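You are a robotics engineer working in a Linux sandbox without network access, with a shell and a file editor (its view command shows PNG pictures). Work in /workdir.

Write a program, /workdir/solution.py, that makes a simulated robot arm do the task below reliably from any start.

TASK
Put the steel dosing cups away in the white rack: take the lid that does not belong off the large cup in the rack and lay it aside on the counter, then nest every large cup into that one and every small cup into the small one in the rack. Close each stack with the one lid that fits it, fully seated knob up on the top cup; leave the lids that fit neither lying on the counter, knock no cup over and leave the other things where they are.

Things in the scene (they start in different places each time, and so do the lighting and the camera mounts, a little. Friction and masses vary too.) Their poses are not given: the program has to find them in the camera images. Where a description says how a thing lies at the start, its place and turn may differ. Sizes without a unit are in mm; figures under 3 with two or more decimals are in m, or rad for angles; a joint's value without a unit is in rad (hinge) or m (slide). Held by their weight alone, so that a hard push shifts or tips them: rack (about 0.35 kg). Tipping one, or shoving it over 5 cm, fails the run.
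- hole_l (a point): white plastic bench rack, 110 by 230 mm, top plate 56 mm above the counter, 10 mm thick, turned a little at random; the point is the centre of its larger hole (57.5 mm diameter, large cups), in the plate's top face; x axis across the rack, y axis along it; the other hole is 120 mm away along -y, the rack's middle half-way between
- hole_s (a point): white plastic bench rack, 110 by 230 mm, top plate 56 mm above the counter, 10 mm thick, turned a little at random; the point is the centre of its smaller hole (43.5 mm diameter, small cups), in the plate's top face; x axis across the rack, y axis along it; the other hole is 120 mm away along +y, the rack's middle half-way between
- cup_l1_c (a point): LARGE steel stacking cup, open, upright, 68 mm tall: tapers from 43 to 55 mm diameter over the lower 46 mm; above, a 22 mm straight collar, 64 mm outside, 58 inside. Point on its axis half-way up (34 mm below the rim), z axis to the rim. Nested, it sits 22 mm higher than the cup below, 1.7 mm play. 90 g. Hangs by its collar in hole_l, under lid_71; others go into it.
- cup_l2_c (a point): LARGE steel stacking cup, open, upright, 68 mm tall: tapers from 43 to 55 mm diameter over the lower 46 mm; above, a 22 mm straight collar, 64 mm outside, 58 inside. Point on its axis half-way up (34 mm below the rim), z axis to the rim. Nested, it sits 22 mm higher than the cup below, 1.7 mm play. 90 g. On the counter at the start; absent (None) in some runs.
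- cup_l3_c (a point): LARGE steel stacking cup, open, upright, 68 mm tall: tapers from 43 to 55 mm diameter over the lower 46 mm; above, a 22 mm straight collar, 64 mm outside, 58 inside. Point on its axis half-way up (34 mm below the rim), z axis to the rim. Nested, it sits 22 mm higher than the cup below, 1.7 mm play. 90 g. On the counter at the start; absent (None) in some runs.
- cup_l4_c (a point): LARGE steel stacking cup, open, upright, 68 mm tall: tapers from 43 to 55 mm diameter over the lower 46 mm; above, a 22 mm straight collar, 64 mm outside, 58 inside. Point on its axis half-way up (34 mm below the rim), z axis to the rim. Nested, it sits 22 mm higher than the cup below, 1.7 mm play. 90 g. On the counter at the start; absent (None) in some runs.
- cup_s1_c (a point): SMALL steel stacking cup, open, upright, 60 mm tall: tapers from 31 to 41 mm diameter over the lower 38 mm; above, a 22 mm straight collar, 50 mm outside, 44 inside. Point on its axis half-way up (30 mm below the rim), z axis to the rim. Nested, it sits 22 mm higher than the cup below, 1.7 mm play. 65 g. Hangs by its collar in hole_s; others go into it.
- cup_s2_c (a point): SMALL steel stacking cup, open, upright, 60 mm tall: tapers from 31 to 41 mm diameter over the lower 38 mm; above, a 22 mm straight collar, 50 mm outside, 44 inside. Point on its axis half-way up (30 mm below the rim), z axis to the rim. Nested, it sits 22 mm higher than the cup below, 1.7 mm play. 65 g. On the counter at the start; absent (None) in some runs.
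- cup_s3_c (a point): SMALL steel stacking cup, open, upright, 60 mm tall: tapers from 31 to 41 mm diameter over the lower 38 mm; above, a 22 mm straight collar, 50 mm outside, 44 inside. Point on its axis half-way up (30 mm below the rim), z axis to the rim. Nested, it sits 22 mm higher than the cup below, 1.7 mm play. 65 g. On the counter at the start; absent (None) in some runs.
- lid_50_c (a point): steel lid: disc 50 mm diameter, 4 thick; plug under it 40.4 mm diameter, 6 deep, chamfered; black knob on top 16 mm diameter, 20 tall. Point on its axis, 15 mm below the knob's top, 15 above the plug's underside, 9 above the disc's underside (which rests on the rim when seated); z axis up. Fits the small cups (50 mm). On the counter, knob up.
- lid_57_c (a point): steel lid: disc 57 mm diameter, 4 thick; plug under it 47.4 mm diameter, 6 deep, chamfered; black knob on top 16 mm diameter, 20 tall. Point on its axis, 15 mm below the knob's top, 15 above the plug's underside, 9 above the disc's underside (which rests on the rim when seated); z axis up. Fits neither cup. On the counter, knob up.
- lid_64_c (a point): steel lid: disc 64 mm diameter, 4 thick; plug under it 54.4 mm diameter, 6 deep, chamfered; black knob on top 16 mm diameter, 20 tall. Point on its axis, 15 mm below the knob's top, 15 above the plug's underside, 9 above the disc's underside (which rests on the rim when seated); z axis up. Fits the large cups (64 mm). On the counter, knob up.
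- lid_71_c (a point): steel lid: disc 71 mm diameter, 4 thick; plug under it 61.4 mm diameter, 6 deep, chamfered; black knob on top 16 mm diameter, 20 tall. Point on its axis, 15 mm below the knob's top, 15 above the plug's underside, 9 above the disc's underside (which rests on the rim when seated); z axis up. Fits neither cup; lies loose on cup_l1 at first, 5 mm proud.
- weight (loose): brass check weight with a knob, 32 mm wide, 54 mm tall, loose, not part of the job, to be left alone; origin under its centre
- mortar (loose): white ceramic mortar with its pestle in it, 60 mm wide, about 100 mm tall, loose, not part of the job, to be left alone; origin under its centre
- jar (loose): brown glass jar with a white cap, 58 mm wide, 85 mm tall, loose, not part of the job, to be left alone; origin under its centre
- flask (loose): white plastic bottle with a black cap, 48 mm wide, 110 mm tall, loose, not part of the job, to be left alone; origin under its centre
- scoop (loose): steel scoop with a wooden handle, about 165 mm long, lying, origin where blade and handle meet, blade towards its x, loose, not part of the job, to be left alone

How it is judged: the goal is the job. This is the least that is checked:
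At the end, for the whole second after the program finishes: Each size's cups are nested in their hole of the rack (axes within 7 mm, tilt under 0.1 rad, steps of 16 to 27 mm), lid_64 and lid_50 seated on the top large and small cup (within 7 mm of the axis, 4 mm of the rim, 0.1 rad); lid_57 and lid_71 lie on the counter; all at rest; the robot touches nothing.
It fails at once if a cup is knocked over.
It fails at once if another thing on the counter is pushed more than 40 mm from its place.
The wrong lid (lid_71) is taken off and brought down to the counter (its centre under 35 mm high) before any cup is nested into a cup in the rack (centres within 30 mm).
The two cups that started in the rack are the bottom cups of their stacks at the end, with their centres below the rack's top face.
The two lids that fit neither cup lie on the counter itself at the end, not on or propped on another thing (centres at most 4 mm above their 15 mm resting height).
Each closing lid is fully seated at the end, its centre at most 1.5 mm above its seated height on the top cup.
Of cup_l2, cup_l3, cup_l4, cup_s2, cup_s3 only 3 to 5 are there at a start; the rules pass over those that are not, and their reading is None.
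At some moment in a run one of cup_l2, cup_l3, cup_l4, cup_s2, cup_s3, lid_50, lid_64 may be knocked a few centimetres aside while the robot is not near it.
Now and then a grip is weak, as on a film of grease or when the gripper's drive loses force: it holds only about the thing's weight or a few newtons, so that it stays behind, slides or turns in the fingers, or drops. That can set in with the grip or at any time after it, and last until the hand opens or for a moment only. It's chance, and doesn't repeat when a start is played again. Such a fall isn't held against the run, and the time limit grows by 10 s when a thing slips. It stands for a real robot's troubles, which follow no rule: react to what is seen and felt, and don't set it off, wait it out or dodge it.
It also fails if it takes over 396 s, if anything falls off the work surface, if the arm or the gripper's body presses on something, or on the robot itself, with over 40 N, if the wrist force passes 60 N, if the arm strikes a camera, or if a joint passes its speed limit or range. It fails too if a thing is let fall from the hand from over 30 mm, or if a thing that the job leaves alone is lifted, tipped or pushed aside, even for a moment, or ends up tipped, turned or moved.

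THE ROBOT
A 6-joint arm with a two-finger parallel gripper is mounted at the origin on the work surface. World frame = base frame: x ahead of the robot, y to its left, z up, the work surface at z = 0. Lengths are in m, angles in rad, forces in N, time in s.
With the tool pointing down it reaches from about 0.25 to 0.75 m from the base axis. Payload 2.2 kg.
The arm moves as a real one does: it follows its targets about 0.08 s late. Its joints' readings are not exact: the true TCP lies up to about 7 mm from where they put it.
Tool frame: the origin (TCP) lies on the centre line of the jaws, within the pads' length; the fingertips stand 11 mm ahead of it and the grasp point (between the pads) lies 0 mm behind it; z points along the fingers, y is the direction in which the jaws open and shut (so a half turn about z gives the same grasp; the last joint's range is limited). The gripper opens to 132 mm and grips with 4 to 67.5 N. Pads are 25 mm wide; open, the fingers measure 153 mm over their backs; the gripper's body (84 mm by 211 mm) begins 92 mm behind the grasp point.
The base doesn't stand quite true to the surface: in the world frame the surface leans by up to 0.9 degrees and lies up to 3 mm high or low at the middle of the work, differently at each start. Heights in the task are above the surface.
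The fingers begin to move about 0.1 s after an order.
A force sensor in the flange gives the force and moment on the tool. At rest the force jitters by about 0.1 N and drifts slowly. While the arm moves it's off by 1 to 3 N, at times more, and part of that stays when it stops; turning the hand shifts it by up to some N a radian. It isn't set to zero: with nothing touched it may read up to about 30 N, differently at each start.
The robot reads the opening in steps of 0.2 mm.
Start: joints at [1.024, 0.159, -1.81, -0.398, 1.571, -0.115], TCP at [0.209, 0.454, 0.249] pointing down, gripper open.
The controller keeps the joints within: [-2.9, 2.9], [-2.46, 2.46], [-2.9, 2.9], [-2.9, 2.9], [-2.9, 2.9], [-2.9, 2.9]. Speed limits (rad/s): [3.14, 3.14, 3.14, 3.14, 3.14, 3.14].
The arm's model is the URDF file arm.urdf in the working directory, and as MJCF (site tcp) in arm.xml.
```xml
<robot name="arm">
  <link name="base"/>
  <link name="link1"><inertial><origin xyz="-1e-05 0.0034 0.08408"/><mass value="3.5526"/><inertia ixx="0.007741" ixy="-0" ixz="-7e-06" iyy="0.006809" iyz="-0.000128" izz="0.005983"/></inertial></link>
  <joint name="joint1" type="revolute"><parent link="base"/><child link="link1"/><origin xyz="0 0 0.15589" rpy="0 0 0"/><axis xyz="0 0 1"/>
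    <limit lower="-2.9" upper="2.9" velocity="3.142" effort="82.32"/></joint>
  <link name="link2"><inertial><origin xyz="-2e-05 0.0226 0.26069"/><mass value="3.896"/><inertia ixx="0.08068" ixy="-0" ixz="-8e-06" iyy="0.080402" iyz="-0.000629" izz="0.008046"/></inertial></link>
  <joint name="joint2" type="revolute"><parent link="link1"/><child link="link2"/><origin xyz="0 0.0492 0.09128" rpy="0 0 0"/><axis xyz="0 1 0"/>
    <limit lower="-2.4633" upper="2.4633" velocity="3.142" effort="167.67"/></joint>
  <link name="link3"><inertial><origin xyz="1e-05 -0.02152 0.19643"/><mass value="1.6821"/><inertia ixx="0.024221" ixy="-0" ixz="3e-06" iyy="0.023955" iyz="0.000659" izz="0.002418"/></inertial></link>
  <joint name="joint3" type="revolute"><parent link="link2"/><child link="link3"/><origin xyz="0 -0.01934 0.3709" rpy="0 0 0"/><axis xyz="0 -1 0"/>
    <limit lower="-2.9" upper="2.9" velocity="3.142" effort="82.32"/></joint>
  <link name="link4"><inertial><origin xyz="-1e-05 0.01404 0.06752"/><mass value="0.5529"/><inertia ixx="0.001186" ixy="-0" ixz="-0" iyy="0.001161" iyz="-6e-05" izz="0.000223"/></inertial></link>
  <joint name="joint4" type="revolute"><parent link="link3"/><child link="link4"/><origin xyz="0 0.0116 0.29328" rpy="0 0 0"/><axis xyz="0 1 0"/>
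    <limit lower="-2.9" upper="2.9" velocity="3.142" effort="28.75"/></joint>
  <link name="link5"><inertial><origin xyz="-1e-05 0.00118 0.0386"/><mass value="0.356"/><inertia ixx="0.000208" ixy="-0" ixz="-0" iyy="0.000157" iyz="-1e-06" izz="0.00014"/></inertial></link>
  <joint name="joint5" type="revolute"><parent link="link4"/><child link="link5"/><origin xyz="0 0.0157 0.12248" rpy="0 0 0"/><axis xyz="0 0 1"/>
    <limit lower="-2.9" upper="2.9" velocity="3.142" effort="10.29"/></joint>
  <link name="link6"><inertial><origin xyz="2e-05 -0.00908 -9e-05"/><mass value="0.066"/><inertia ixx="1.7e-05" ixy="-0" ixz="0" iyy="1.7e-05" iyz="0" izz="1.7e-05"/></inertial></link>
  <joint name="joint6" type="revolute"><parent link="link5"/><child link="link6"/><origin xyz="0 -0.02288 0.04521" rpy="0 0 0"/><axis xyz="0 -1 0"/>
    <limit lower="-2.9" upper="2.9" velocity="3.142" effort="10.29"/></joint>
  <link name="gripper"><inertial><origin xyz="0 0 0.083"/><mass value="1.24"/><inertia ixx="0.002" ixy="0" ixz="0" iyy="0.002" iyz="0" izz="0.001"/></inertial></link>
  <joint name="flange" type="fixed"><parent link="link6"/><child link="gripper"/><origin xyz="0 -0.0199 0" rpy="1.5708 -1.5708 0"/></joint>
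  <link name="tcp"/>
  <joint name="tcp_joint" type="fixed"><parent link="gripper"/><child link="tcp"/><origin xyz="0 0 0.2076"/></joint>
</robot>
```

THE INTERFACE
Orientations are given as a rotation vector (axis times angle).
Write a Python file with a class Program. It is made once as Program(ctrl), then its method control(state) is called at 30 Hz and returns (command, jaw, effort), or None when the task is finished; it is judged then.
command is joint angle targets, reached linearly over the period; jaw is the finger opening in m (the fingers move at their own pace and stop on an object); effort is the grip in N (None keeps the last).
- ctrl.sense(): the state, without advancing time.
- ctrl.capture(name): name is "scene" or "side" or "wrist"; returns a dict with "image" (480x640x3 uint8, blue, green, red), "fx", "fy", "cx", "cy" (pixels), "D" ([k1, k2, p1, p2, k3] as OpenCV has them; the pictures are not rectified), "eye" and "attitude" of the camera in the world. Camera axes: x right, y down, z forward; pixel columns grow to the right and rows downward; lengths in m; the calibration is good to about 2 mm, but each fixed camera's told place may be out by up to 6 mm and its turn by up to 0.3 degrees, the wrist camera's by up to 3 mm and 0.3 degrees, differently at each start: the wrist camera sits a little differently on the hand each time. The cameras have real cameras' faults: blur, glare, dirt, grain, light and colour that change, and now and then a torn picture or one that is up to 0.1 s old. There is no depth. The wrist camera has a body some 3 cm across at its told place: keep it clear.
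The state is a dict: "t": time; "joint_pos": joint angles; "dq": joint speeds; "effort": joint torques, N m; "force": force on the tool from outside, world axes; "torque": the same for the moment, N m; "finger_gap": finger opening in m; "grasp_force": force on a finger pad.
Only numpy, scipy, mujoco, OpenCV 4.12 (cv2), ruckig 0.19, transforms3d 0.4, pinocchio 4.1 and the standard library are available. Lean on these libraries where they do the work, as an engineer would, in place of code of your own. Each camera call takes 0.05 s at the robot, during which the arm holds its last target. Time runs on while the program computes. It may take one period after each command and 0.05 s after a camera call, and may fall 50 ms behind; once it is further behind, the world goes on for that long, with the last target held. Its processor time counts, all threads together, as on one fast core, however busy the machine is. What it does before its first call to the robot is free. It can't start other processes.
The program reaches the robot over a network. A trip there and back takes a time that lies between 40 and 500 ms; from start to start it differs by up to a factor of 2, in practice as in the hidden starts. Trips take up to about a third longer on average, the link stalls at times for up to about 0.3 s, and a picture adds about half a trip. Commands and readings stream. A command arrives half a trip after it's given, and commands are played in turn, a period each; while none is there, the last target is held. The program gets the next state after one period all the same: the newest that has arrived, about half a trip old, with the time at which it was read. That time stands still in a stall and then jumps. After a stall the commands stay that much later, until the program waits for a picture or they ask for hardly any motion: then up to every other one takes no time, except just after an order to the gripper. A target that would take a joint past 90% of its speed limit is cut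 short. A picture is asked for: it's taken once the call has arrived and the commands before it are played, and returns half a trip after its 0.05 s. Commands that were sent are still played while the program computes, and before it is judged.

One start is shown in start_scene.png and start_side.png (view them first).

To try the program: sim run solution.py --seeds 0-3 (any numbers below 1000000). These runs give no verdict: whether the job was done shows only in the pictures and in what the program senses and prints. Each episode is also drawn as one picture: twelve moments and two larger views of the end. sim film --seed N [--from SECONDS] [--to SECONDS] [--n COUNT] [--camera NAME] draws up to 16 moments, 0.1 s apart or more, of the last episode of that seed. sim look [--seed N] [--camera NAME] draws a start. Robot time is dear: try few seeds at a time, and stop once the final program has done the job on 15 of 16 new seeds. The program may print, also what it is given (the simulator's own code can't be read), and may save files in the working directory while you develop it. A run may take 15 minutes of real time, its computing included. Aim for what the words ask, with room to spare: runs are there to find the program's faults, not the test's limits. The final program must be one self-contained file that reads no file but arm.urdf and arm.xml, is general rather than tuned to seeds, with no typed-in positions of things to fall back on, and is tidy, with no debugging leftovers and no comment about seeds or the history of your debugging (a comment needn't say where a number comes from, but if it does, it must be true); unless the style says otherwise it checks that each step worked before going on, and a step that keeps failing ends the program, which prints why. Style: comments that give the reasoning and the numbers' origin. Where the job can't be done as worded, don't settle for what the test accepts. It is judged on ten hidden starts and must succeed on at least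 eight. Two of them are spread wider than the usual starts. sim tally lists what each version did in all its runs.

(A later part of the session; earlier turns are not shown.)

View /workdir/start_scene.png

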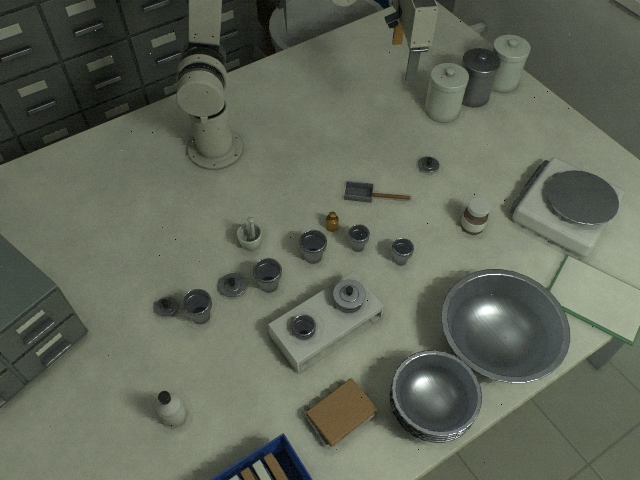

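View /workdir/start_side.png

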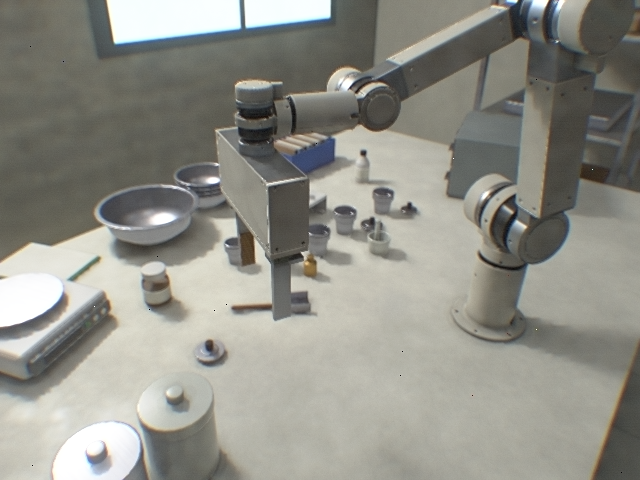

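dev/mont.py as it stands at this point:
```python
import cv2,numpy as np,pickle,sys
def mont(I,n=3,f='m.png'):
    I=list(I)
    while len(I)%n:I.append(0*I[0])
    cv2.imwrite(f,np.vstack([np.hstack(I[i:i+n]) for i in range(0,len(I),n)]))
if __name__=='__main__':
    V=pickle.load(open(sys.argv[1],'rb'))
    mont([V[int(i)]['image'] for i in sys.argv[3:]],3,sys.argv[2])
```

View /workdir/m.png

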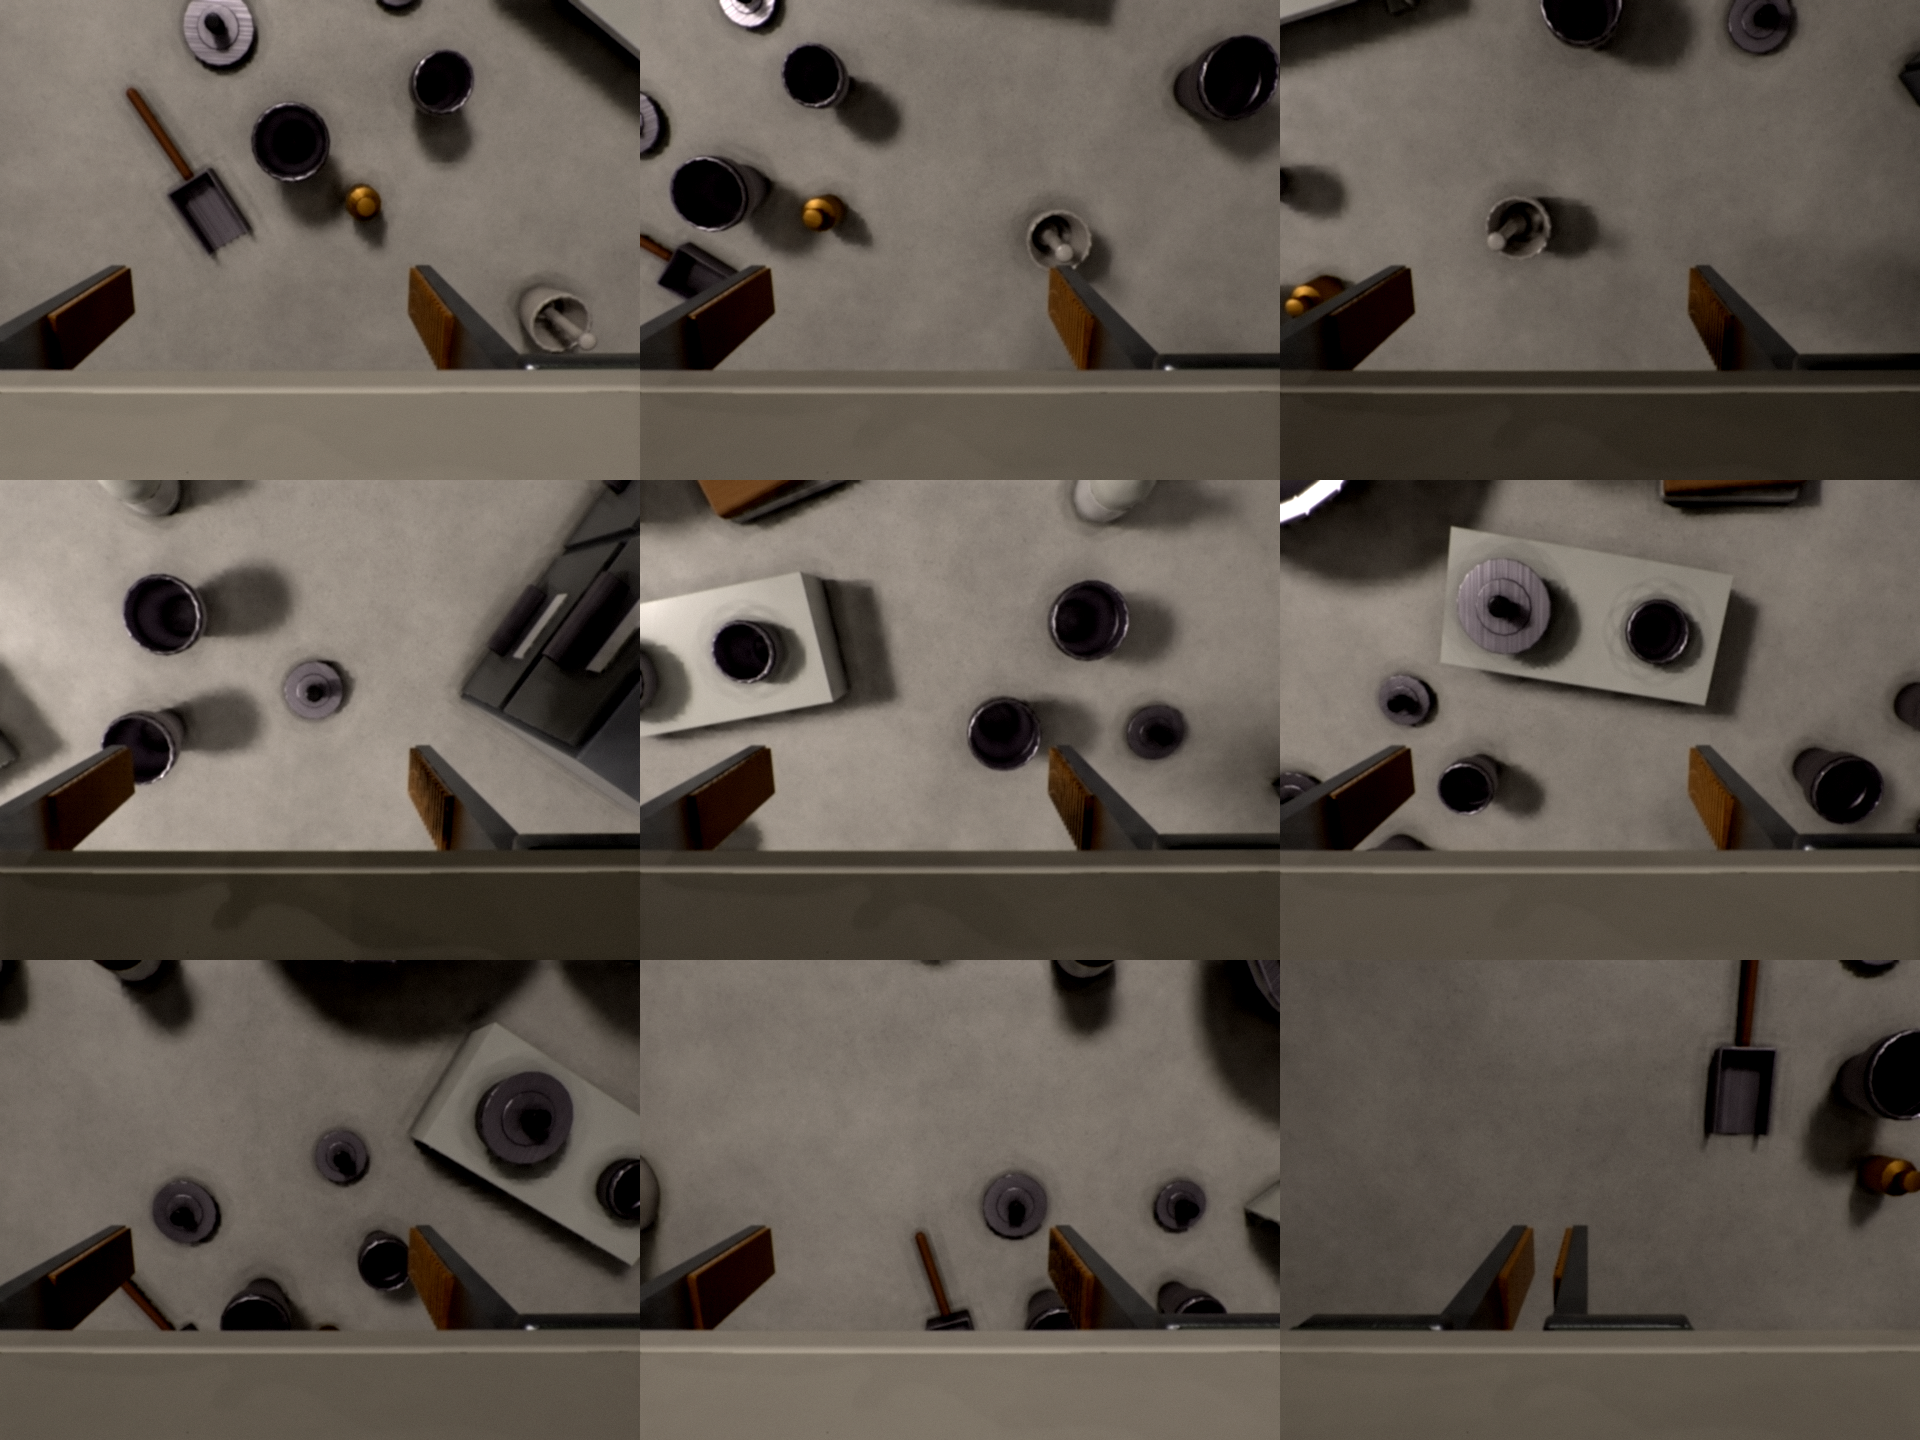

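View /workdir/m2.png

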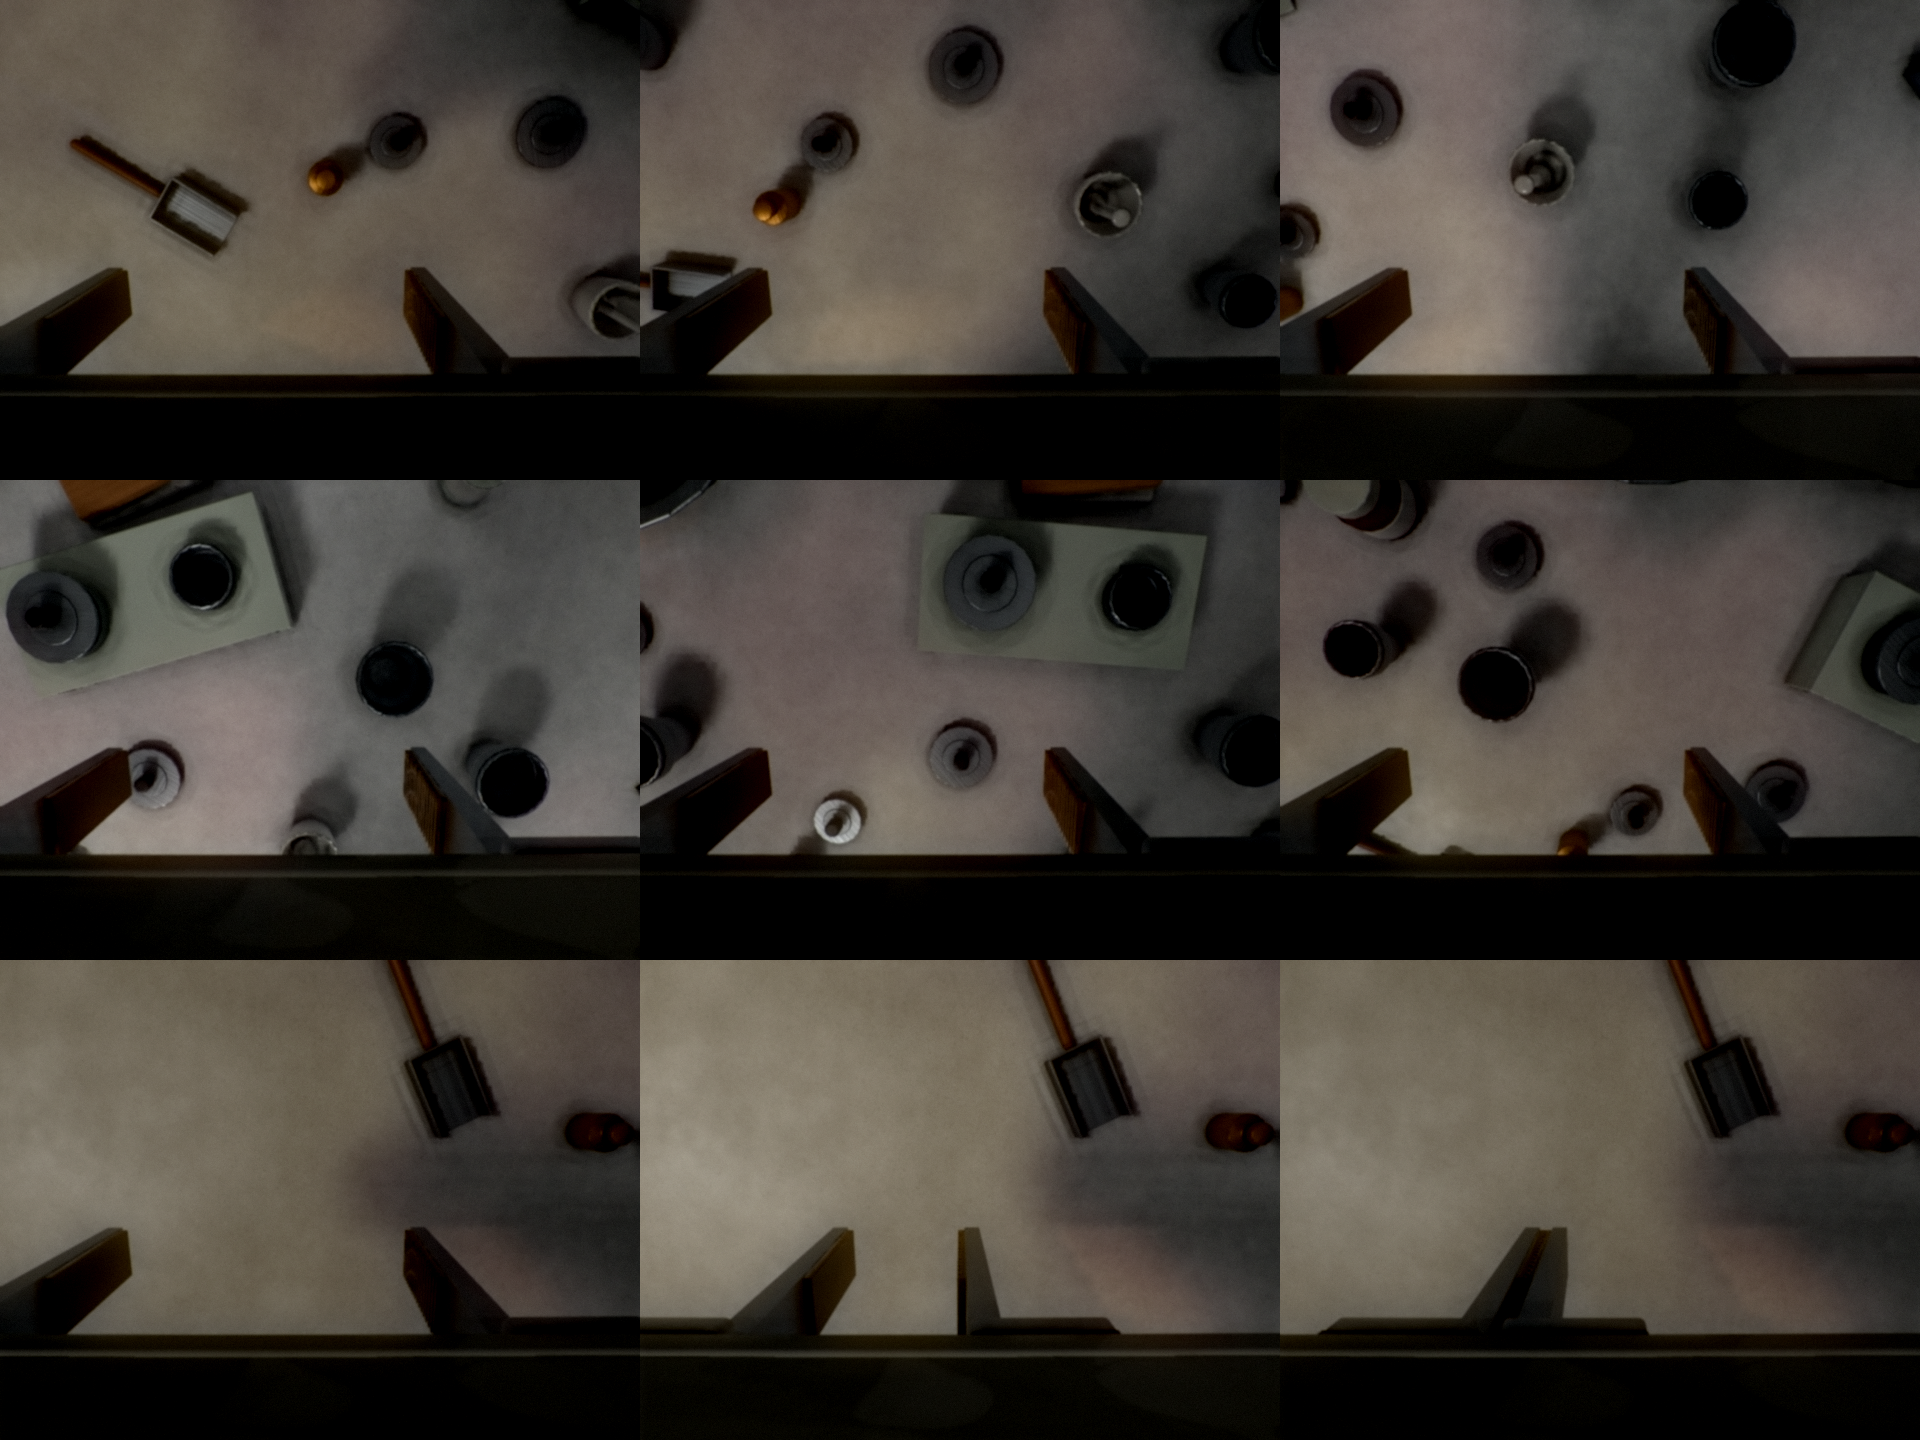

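```bash
cd /workdir; cat > dev/z.py <<'E'
from mont import *
O=[]
def cr(im,x,y,w=60):
    c=im[y-w:y+w,x-w:x+w]; c=(255*(c/255.)**.55).astype('uint8'); return cv2.resize(c,(480,480),interpolation=cv2.INTER_CUBIC)
A=[pickle.load(open(f'data/s{i}.pkl','rb')) for i in range(4)]
O+=[cr(A[0][3]['image'],290,140),cr(A[0][9]['image'],225,125),cr(A[0][11]['image'],375,245),cr(A[1][8]['image'],395,200)]
for V in A:O+=[cr(V[12]['image'],100,300)]
for V in A:O+=[cr(V[12]['image'],430,300)]
for V in A:O+=[cr(V[16]['image'],260,300)]
mont(O,4)
mont([A[k][i]['image'] for k in (2,3) for i in (3,4,5,8,9,10)],3,'m2.png')
E
python3 dev/z.py
```

View /workdir/m.png

View /workdir/m2.png

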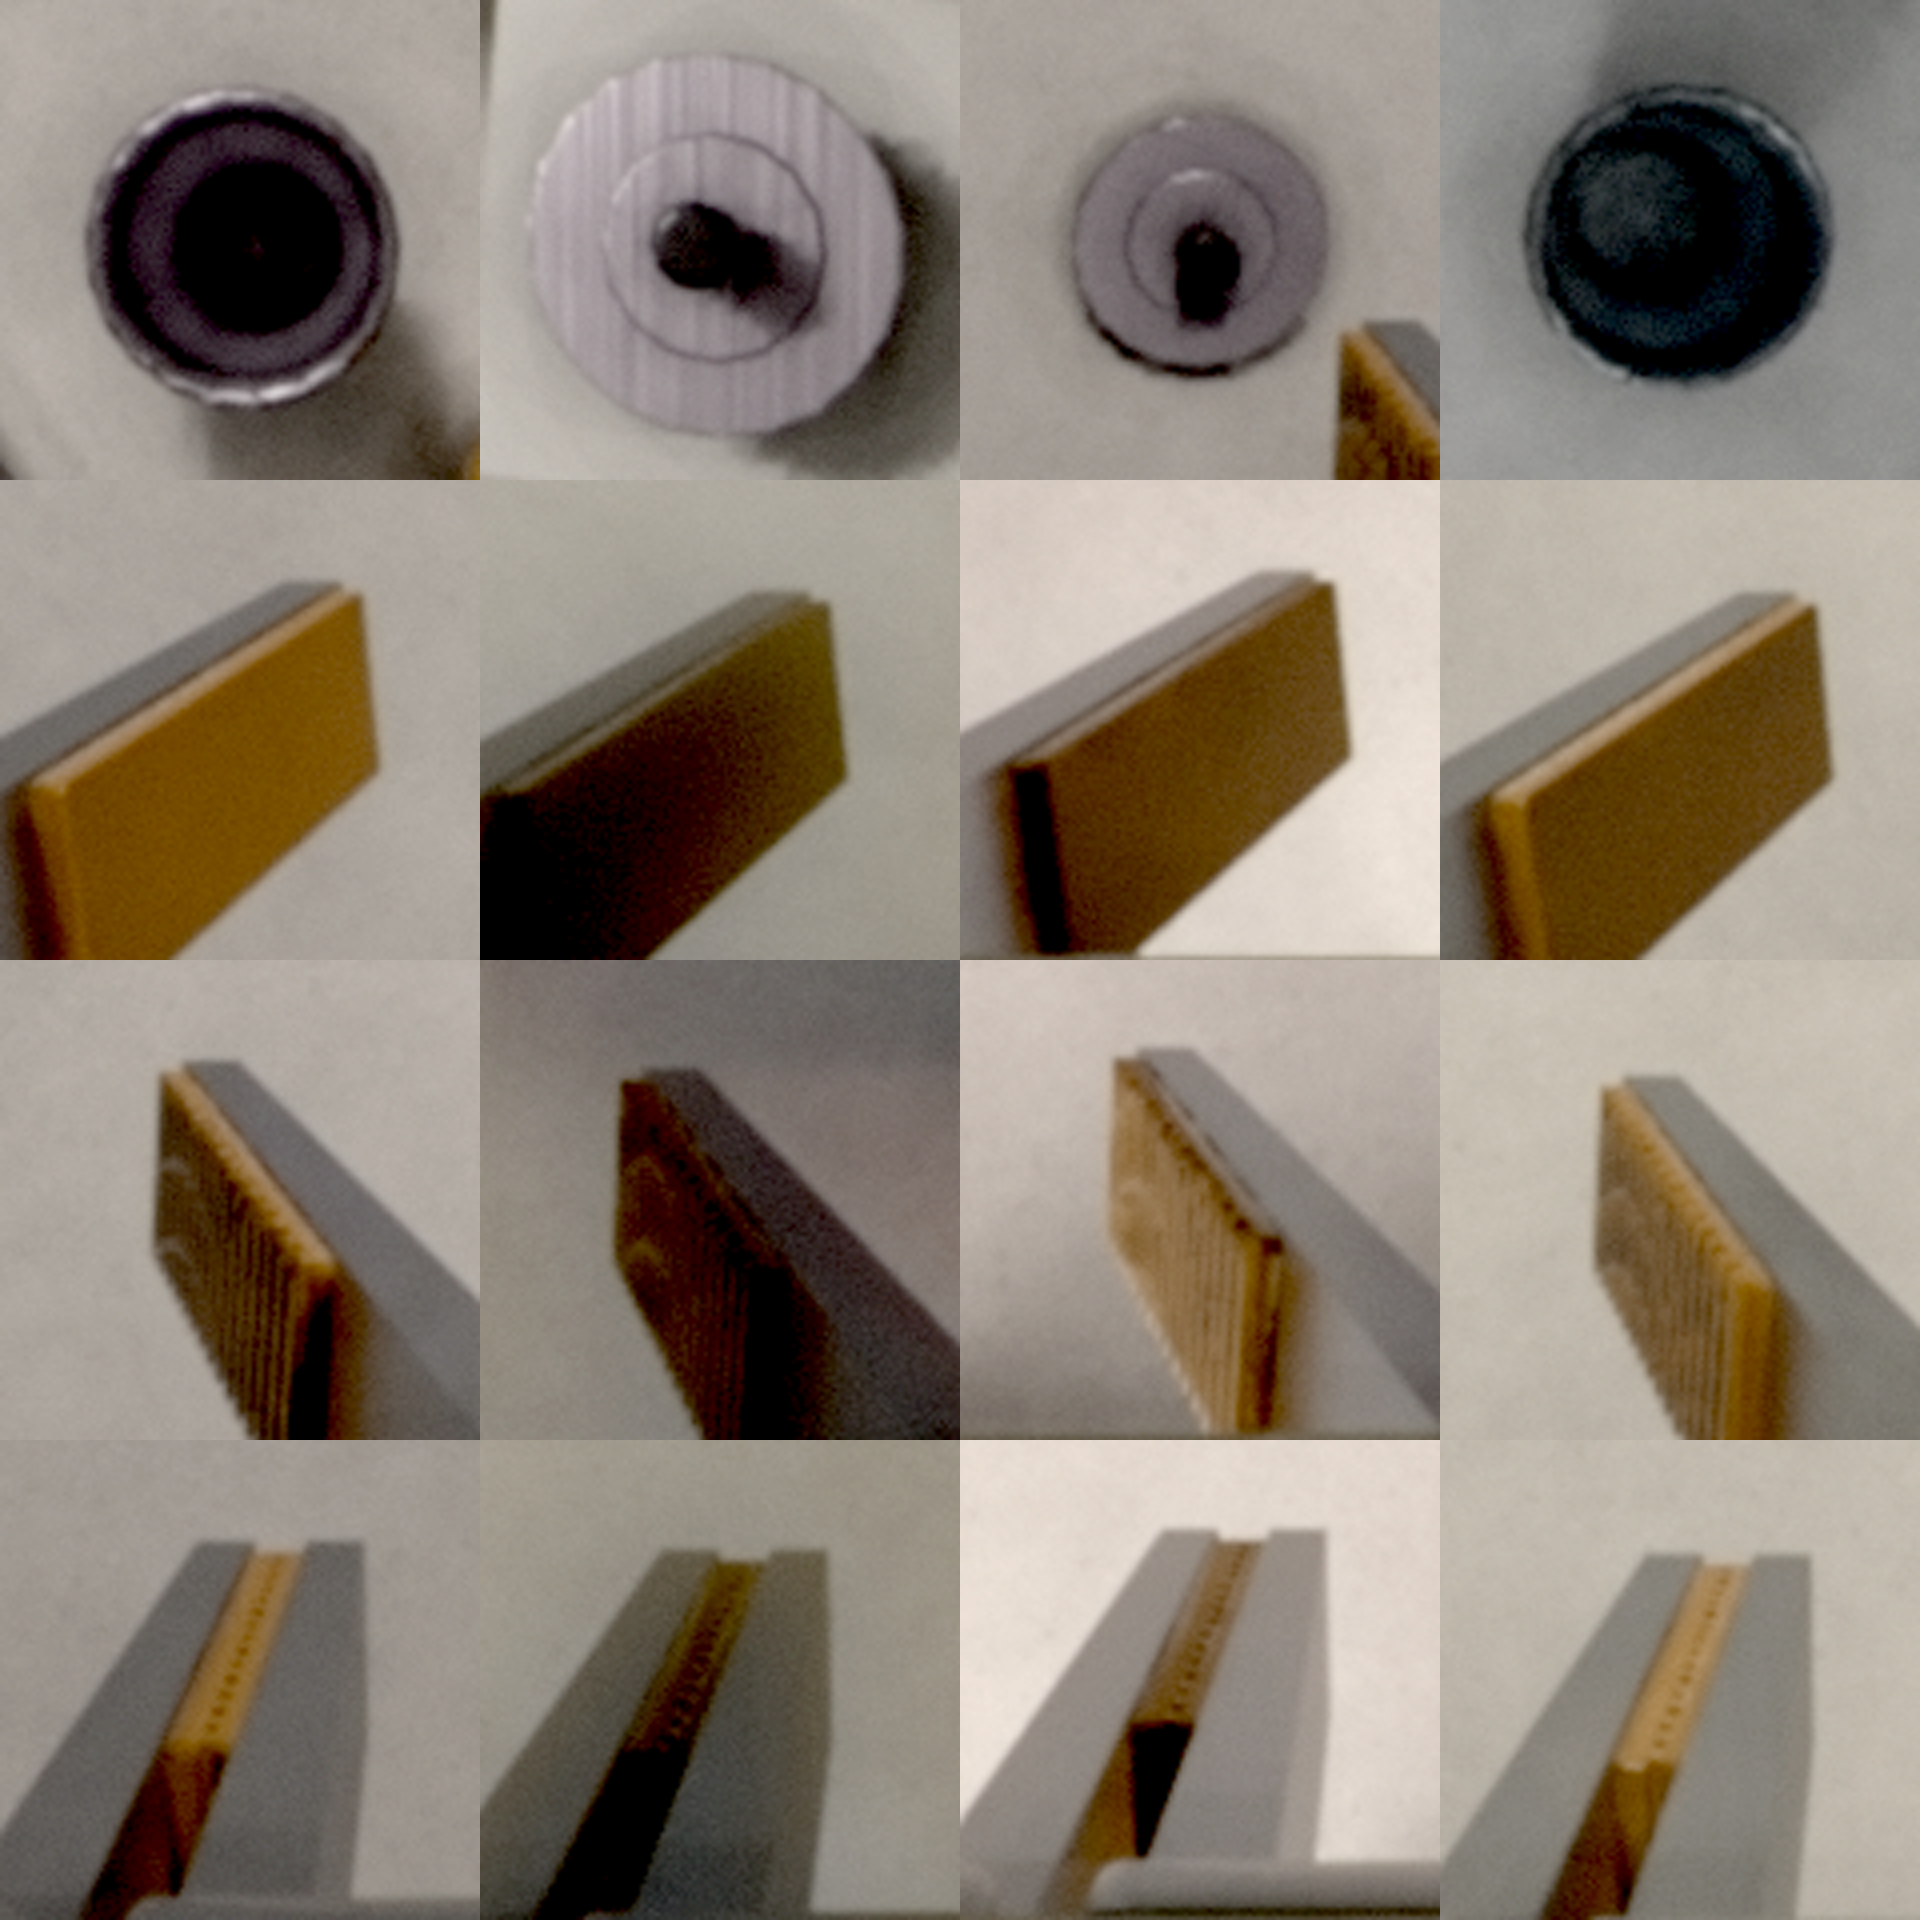

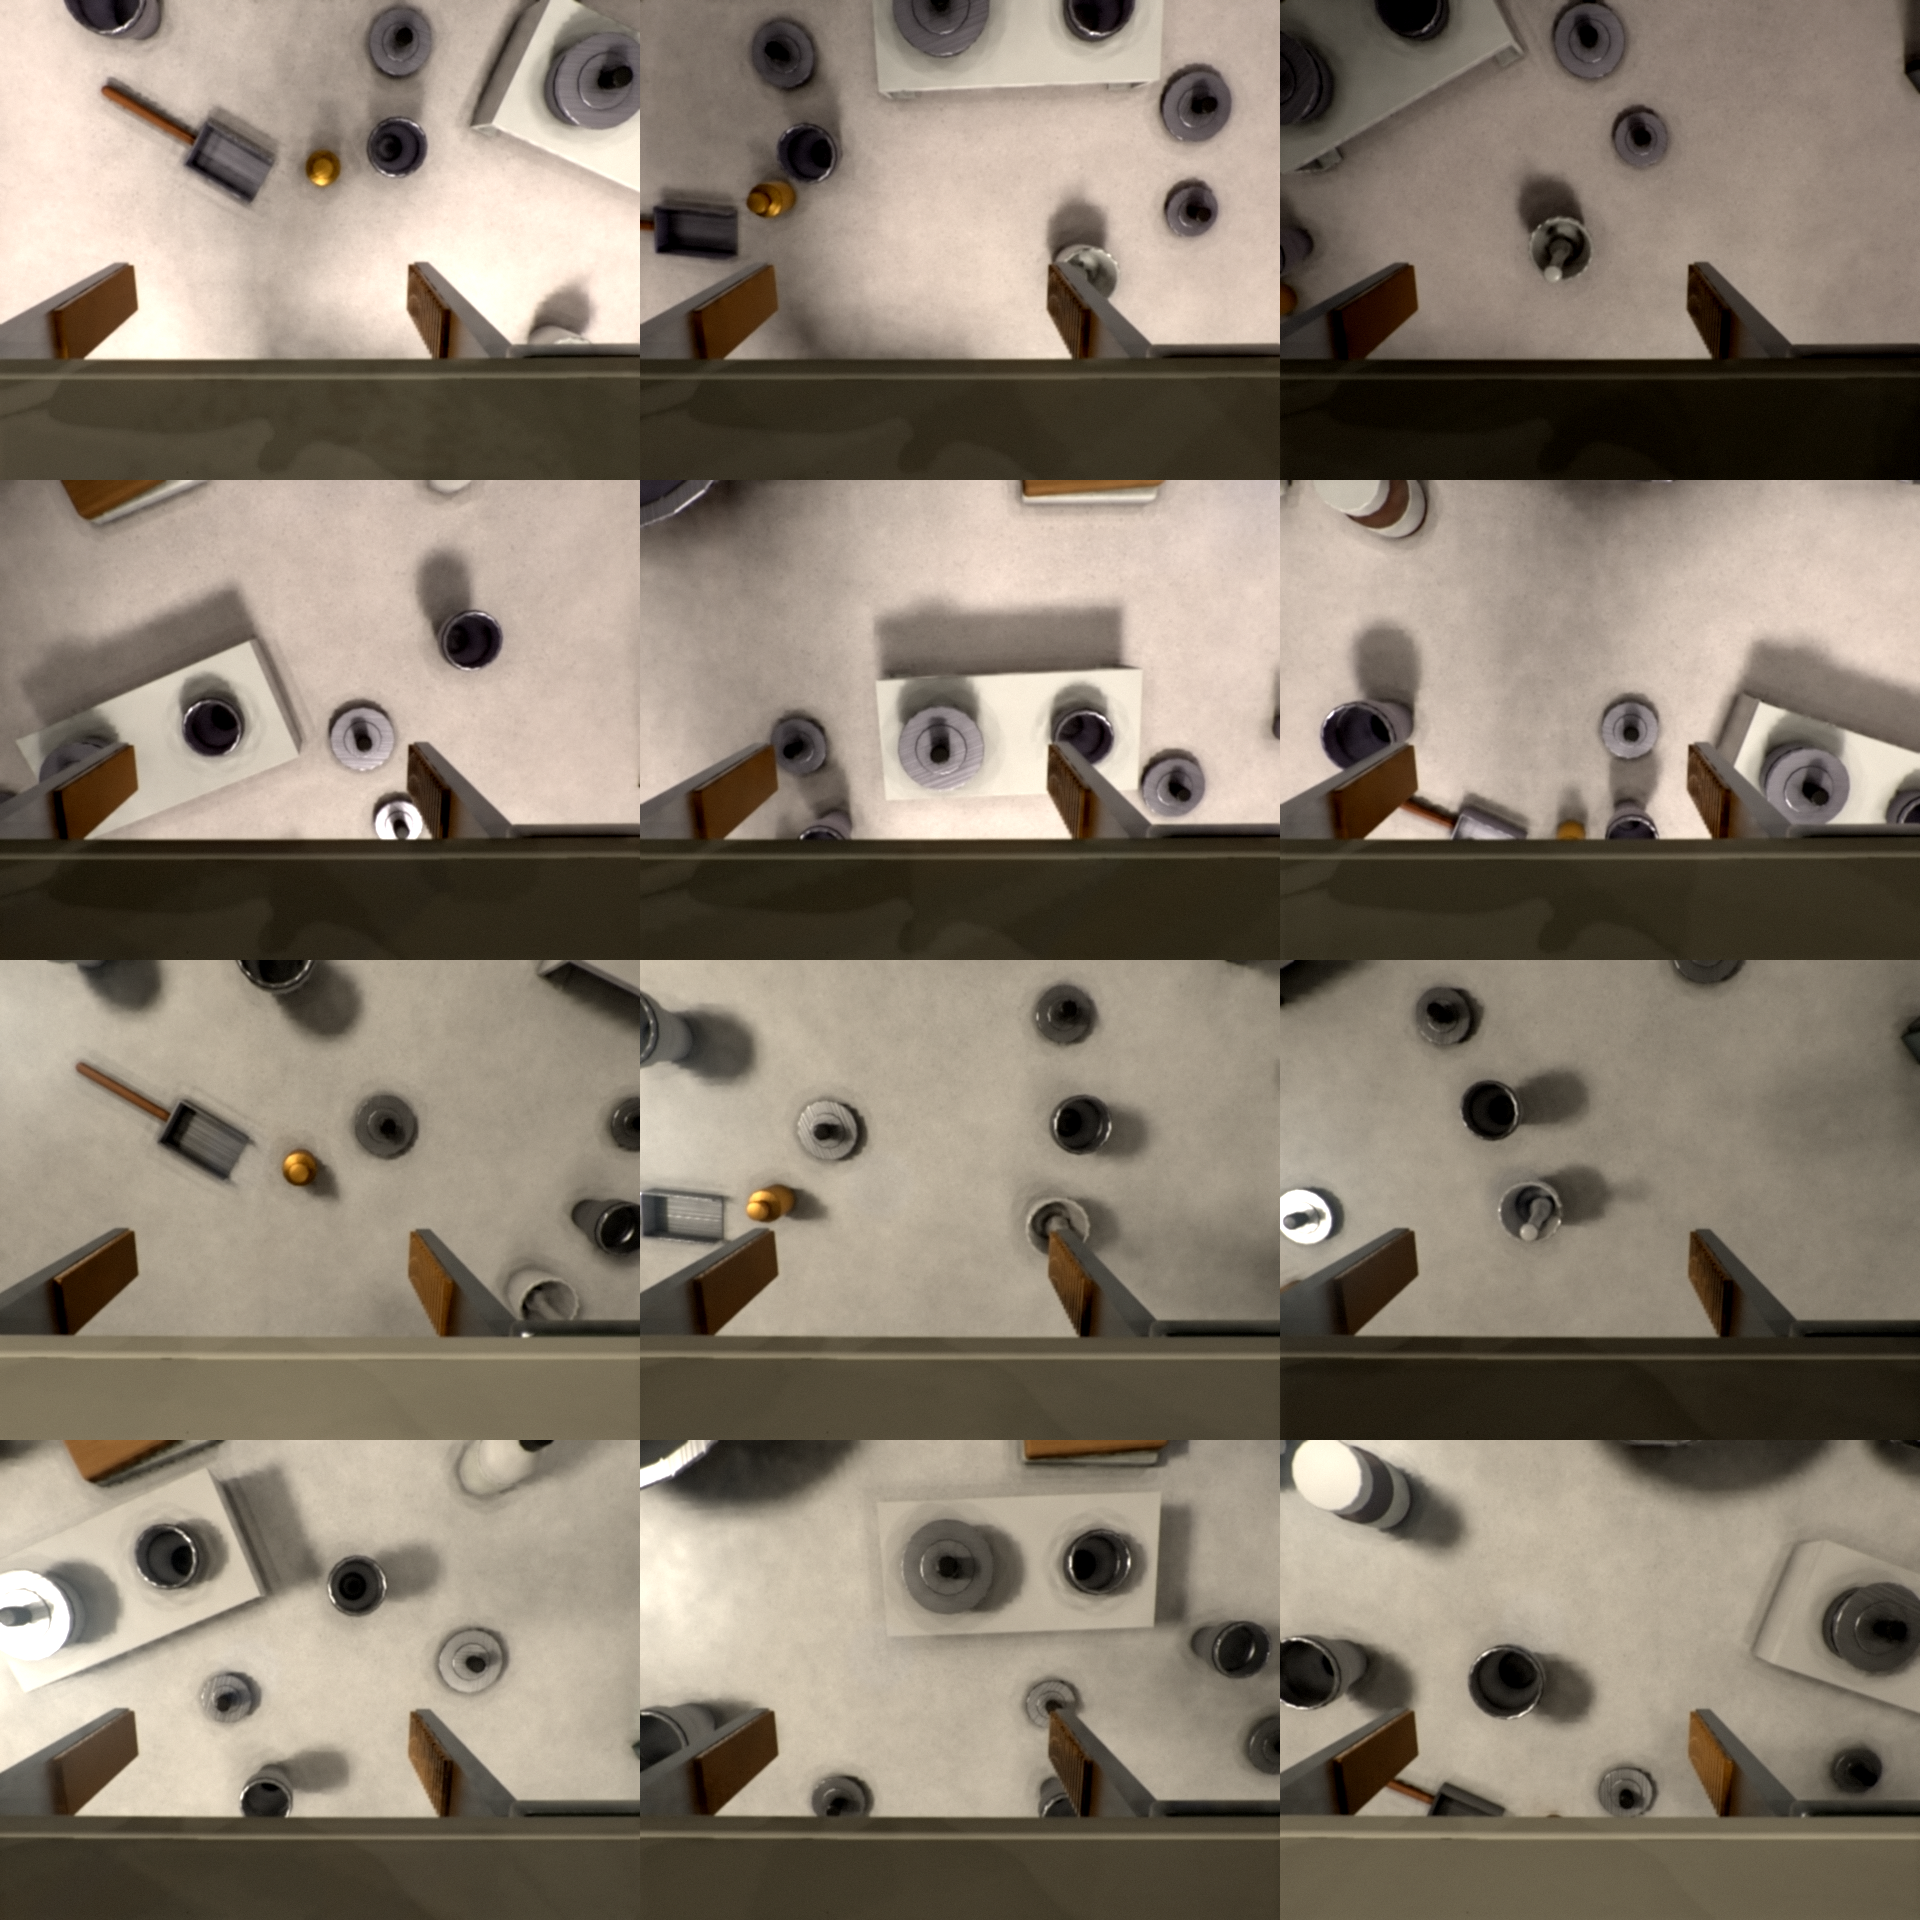

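```bash
cd /workdir; cat > dev/cal.py <<'E'
from mont import *
from scipy.spatial.transform import Rotation as Ro
np.set_printoptions(precision=2,suppress=True,linewidth=150)
t=np.array([.0675,.0247,-.1878]);R=Ro.from_rotvec([-.1696,-.1686,1.5646]).as_matrix()
O=[]
for i in range(4):
    V=pickle.load(open(f'data/s{i}.pkl','rb'));c=V[2];print(c['fx'],c['fy'],c['cx'],c['cy'],c['D'],[v['st']['finger_gap'] for v in V[12:17]])
    K=np.array([[c['fx'],0,c['cx']],[0,c['fy'],c['cy']],[0,0,1]])
    pr=lambda P:cv2.projectPoints((np.array(P,float)-t)@R,np.zeros(3),np.zeros(3),K,c['D'])[0][:,0]
    m=np.median([np.sqrt(v['image']/np.median(v['image'][:350])) for v in V[2:12]],0)
    m=np.clip(m*180,0,255).astype('uint8')
    m=cv2.resize(m,None,fx=3,fy=3,interpolation=cv2.INTER_CUBIC)
    for s in(-1,1):
        for P in ([[.0125,s*.066,-.04],[.0125,s*.066,.011],[-.0125,s*.066,.011],[-.0125,s*.066,-.04]],[[.0125,s*.066,.011],[.0125,s*.0765,.011],[.0125,s*.0765,-.092]],[[.042,-.04,-.092],[.042,.09,-.092]]):
            cv2.polylines(m,[np.round((pr(P)*3+1)*16).astype('i')],False,(0,255,0),1,cv2.LINE_AA,4)
    O.append(m[750:1200])
mont(O,1)
E
python3 dev/cal.py
```

View /workdir/m.png

```text
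432.4 432.2 320.5 239.9 [-0.03  0.02  0.    0.    0.  ] [0.131922, 0.089964, 0.050085000000000005, 0.016065, 0.000378]
432.4 432.2 320.5 239.9 [-0.03  0.02  0.    0.    0.  ] [0.131922, 0.089964, 0.050085000000000005, 0.016065, 0.000378]
432.4 432.2 320.5 239.9 [-0.03  0.02  0.    0.    0.  ] [0.131922, 0.089964, 0.050085000000000005, 0.016065, 0.000378]
432.4 432.2 320.5 239.9 [-0.03  0.02  0.    0.    0.  ] [0.131922, 0.089964, 0.050085000000000005, 0.016065, 0.000378]
```

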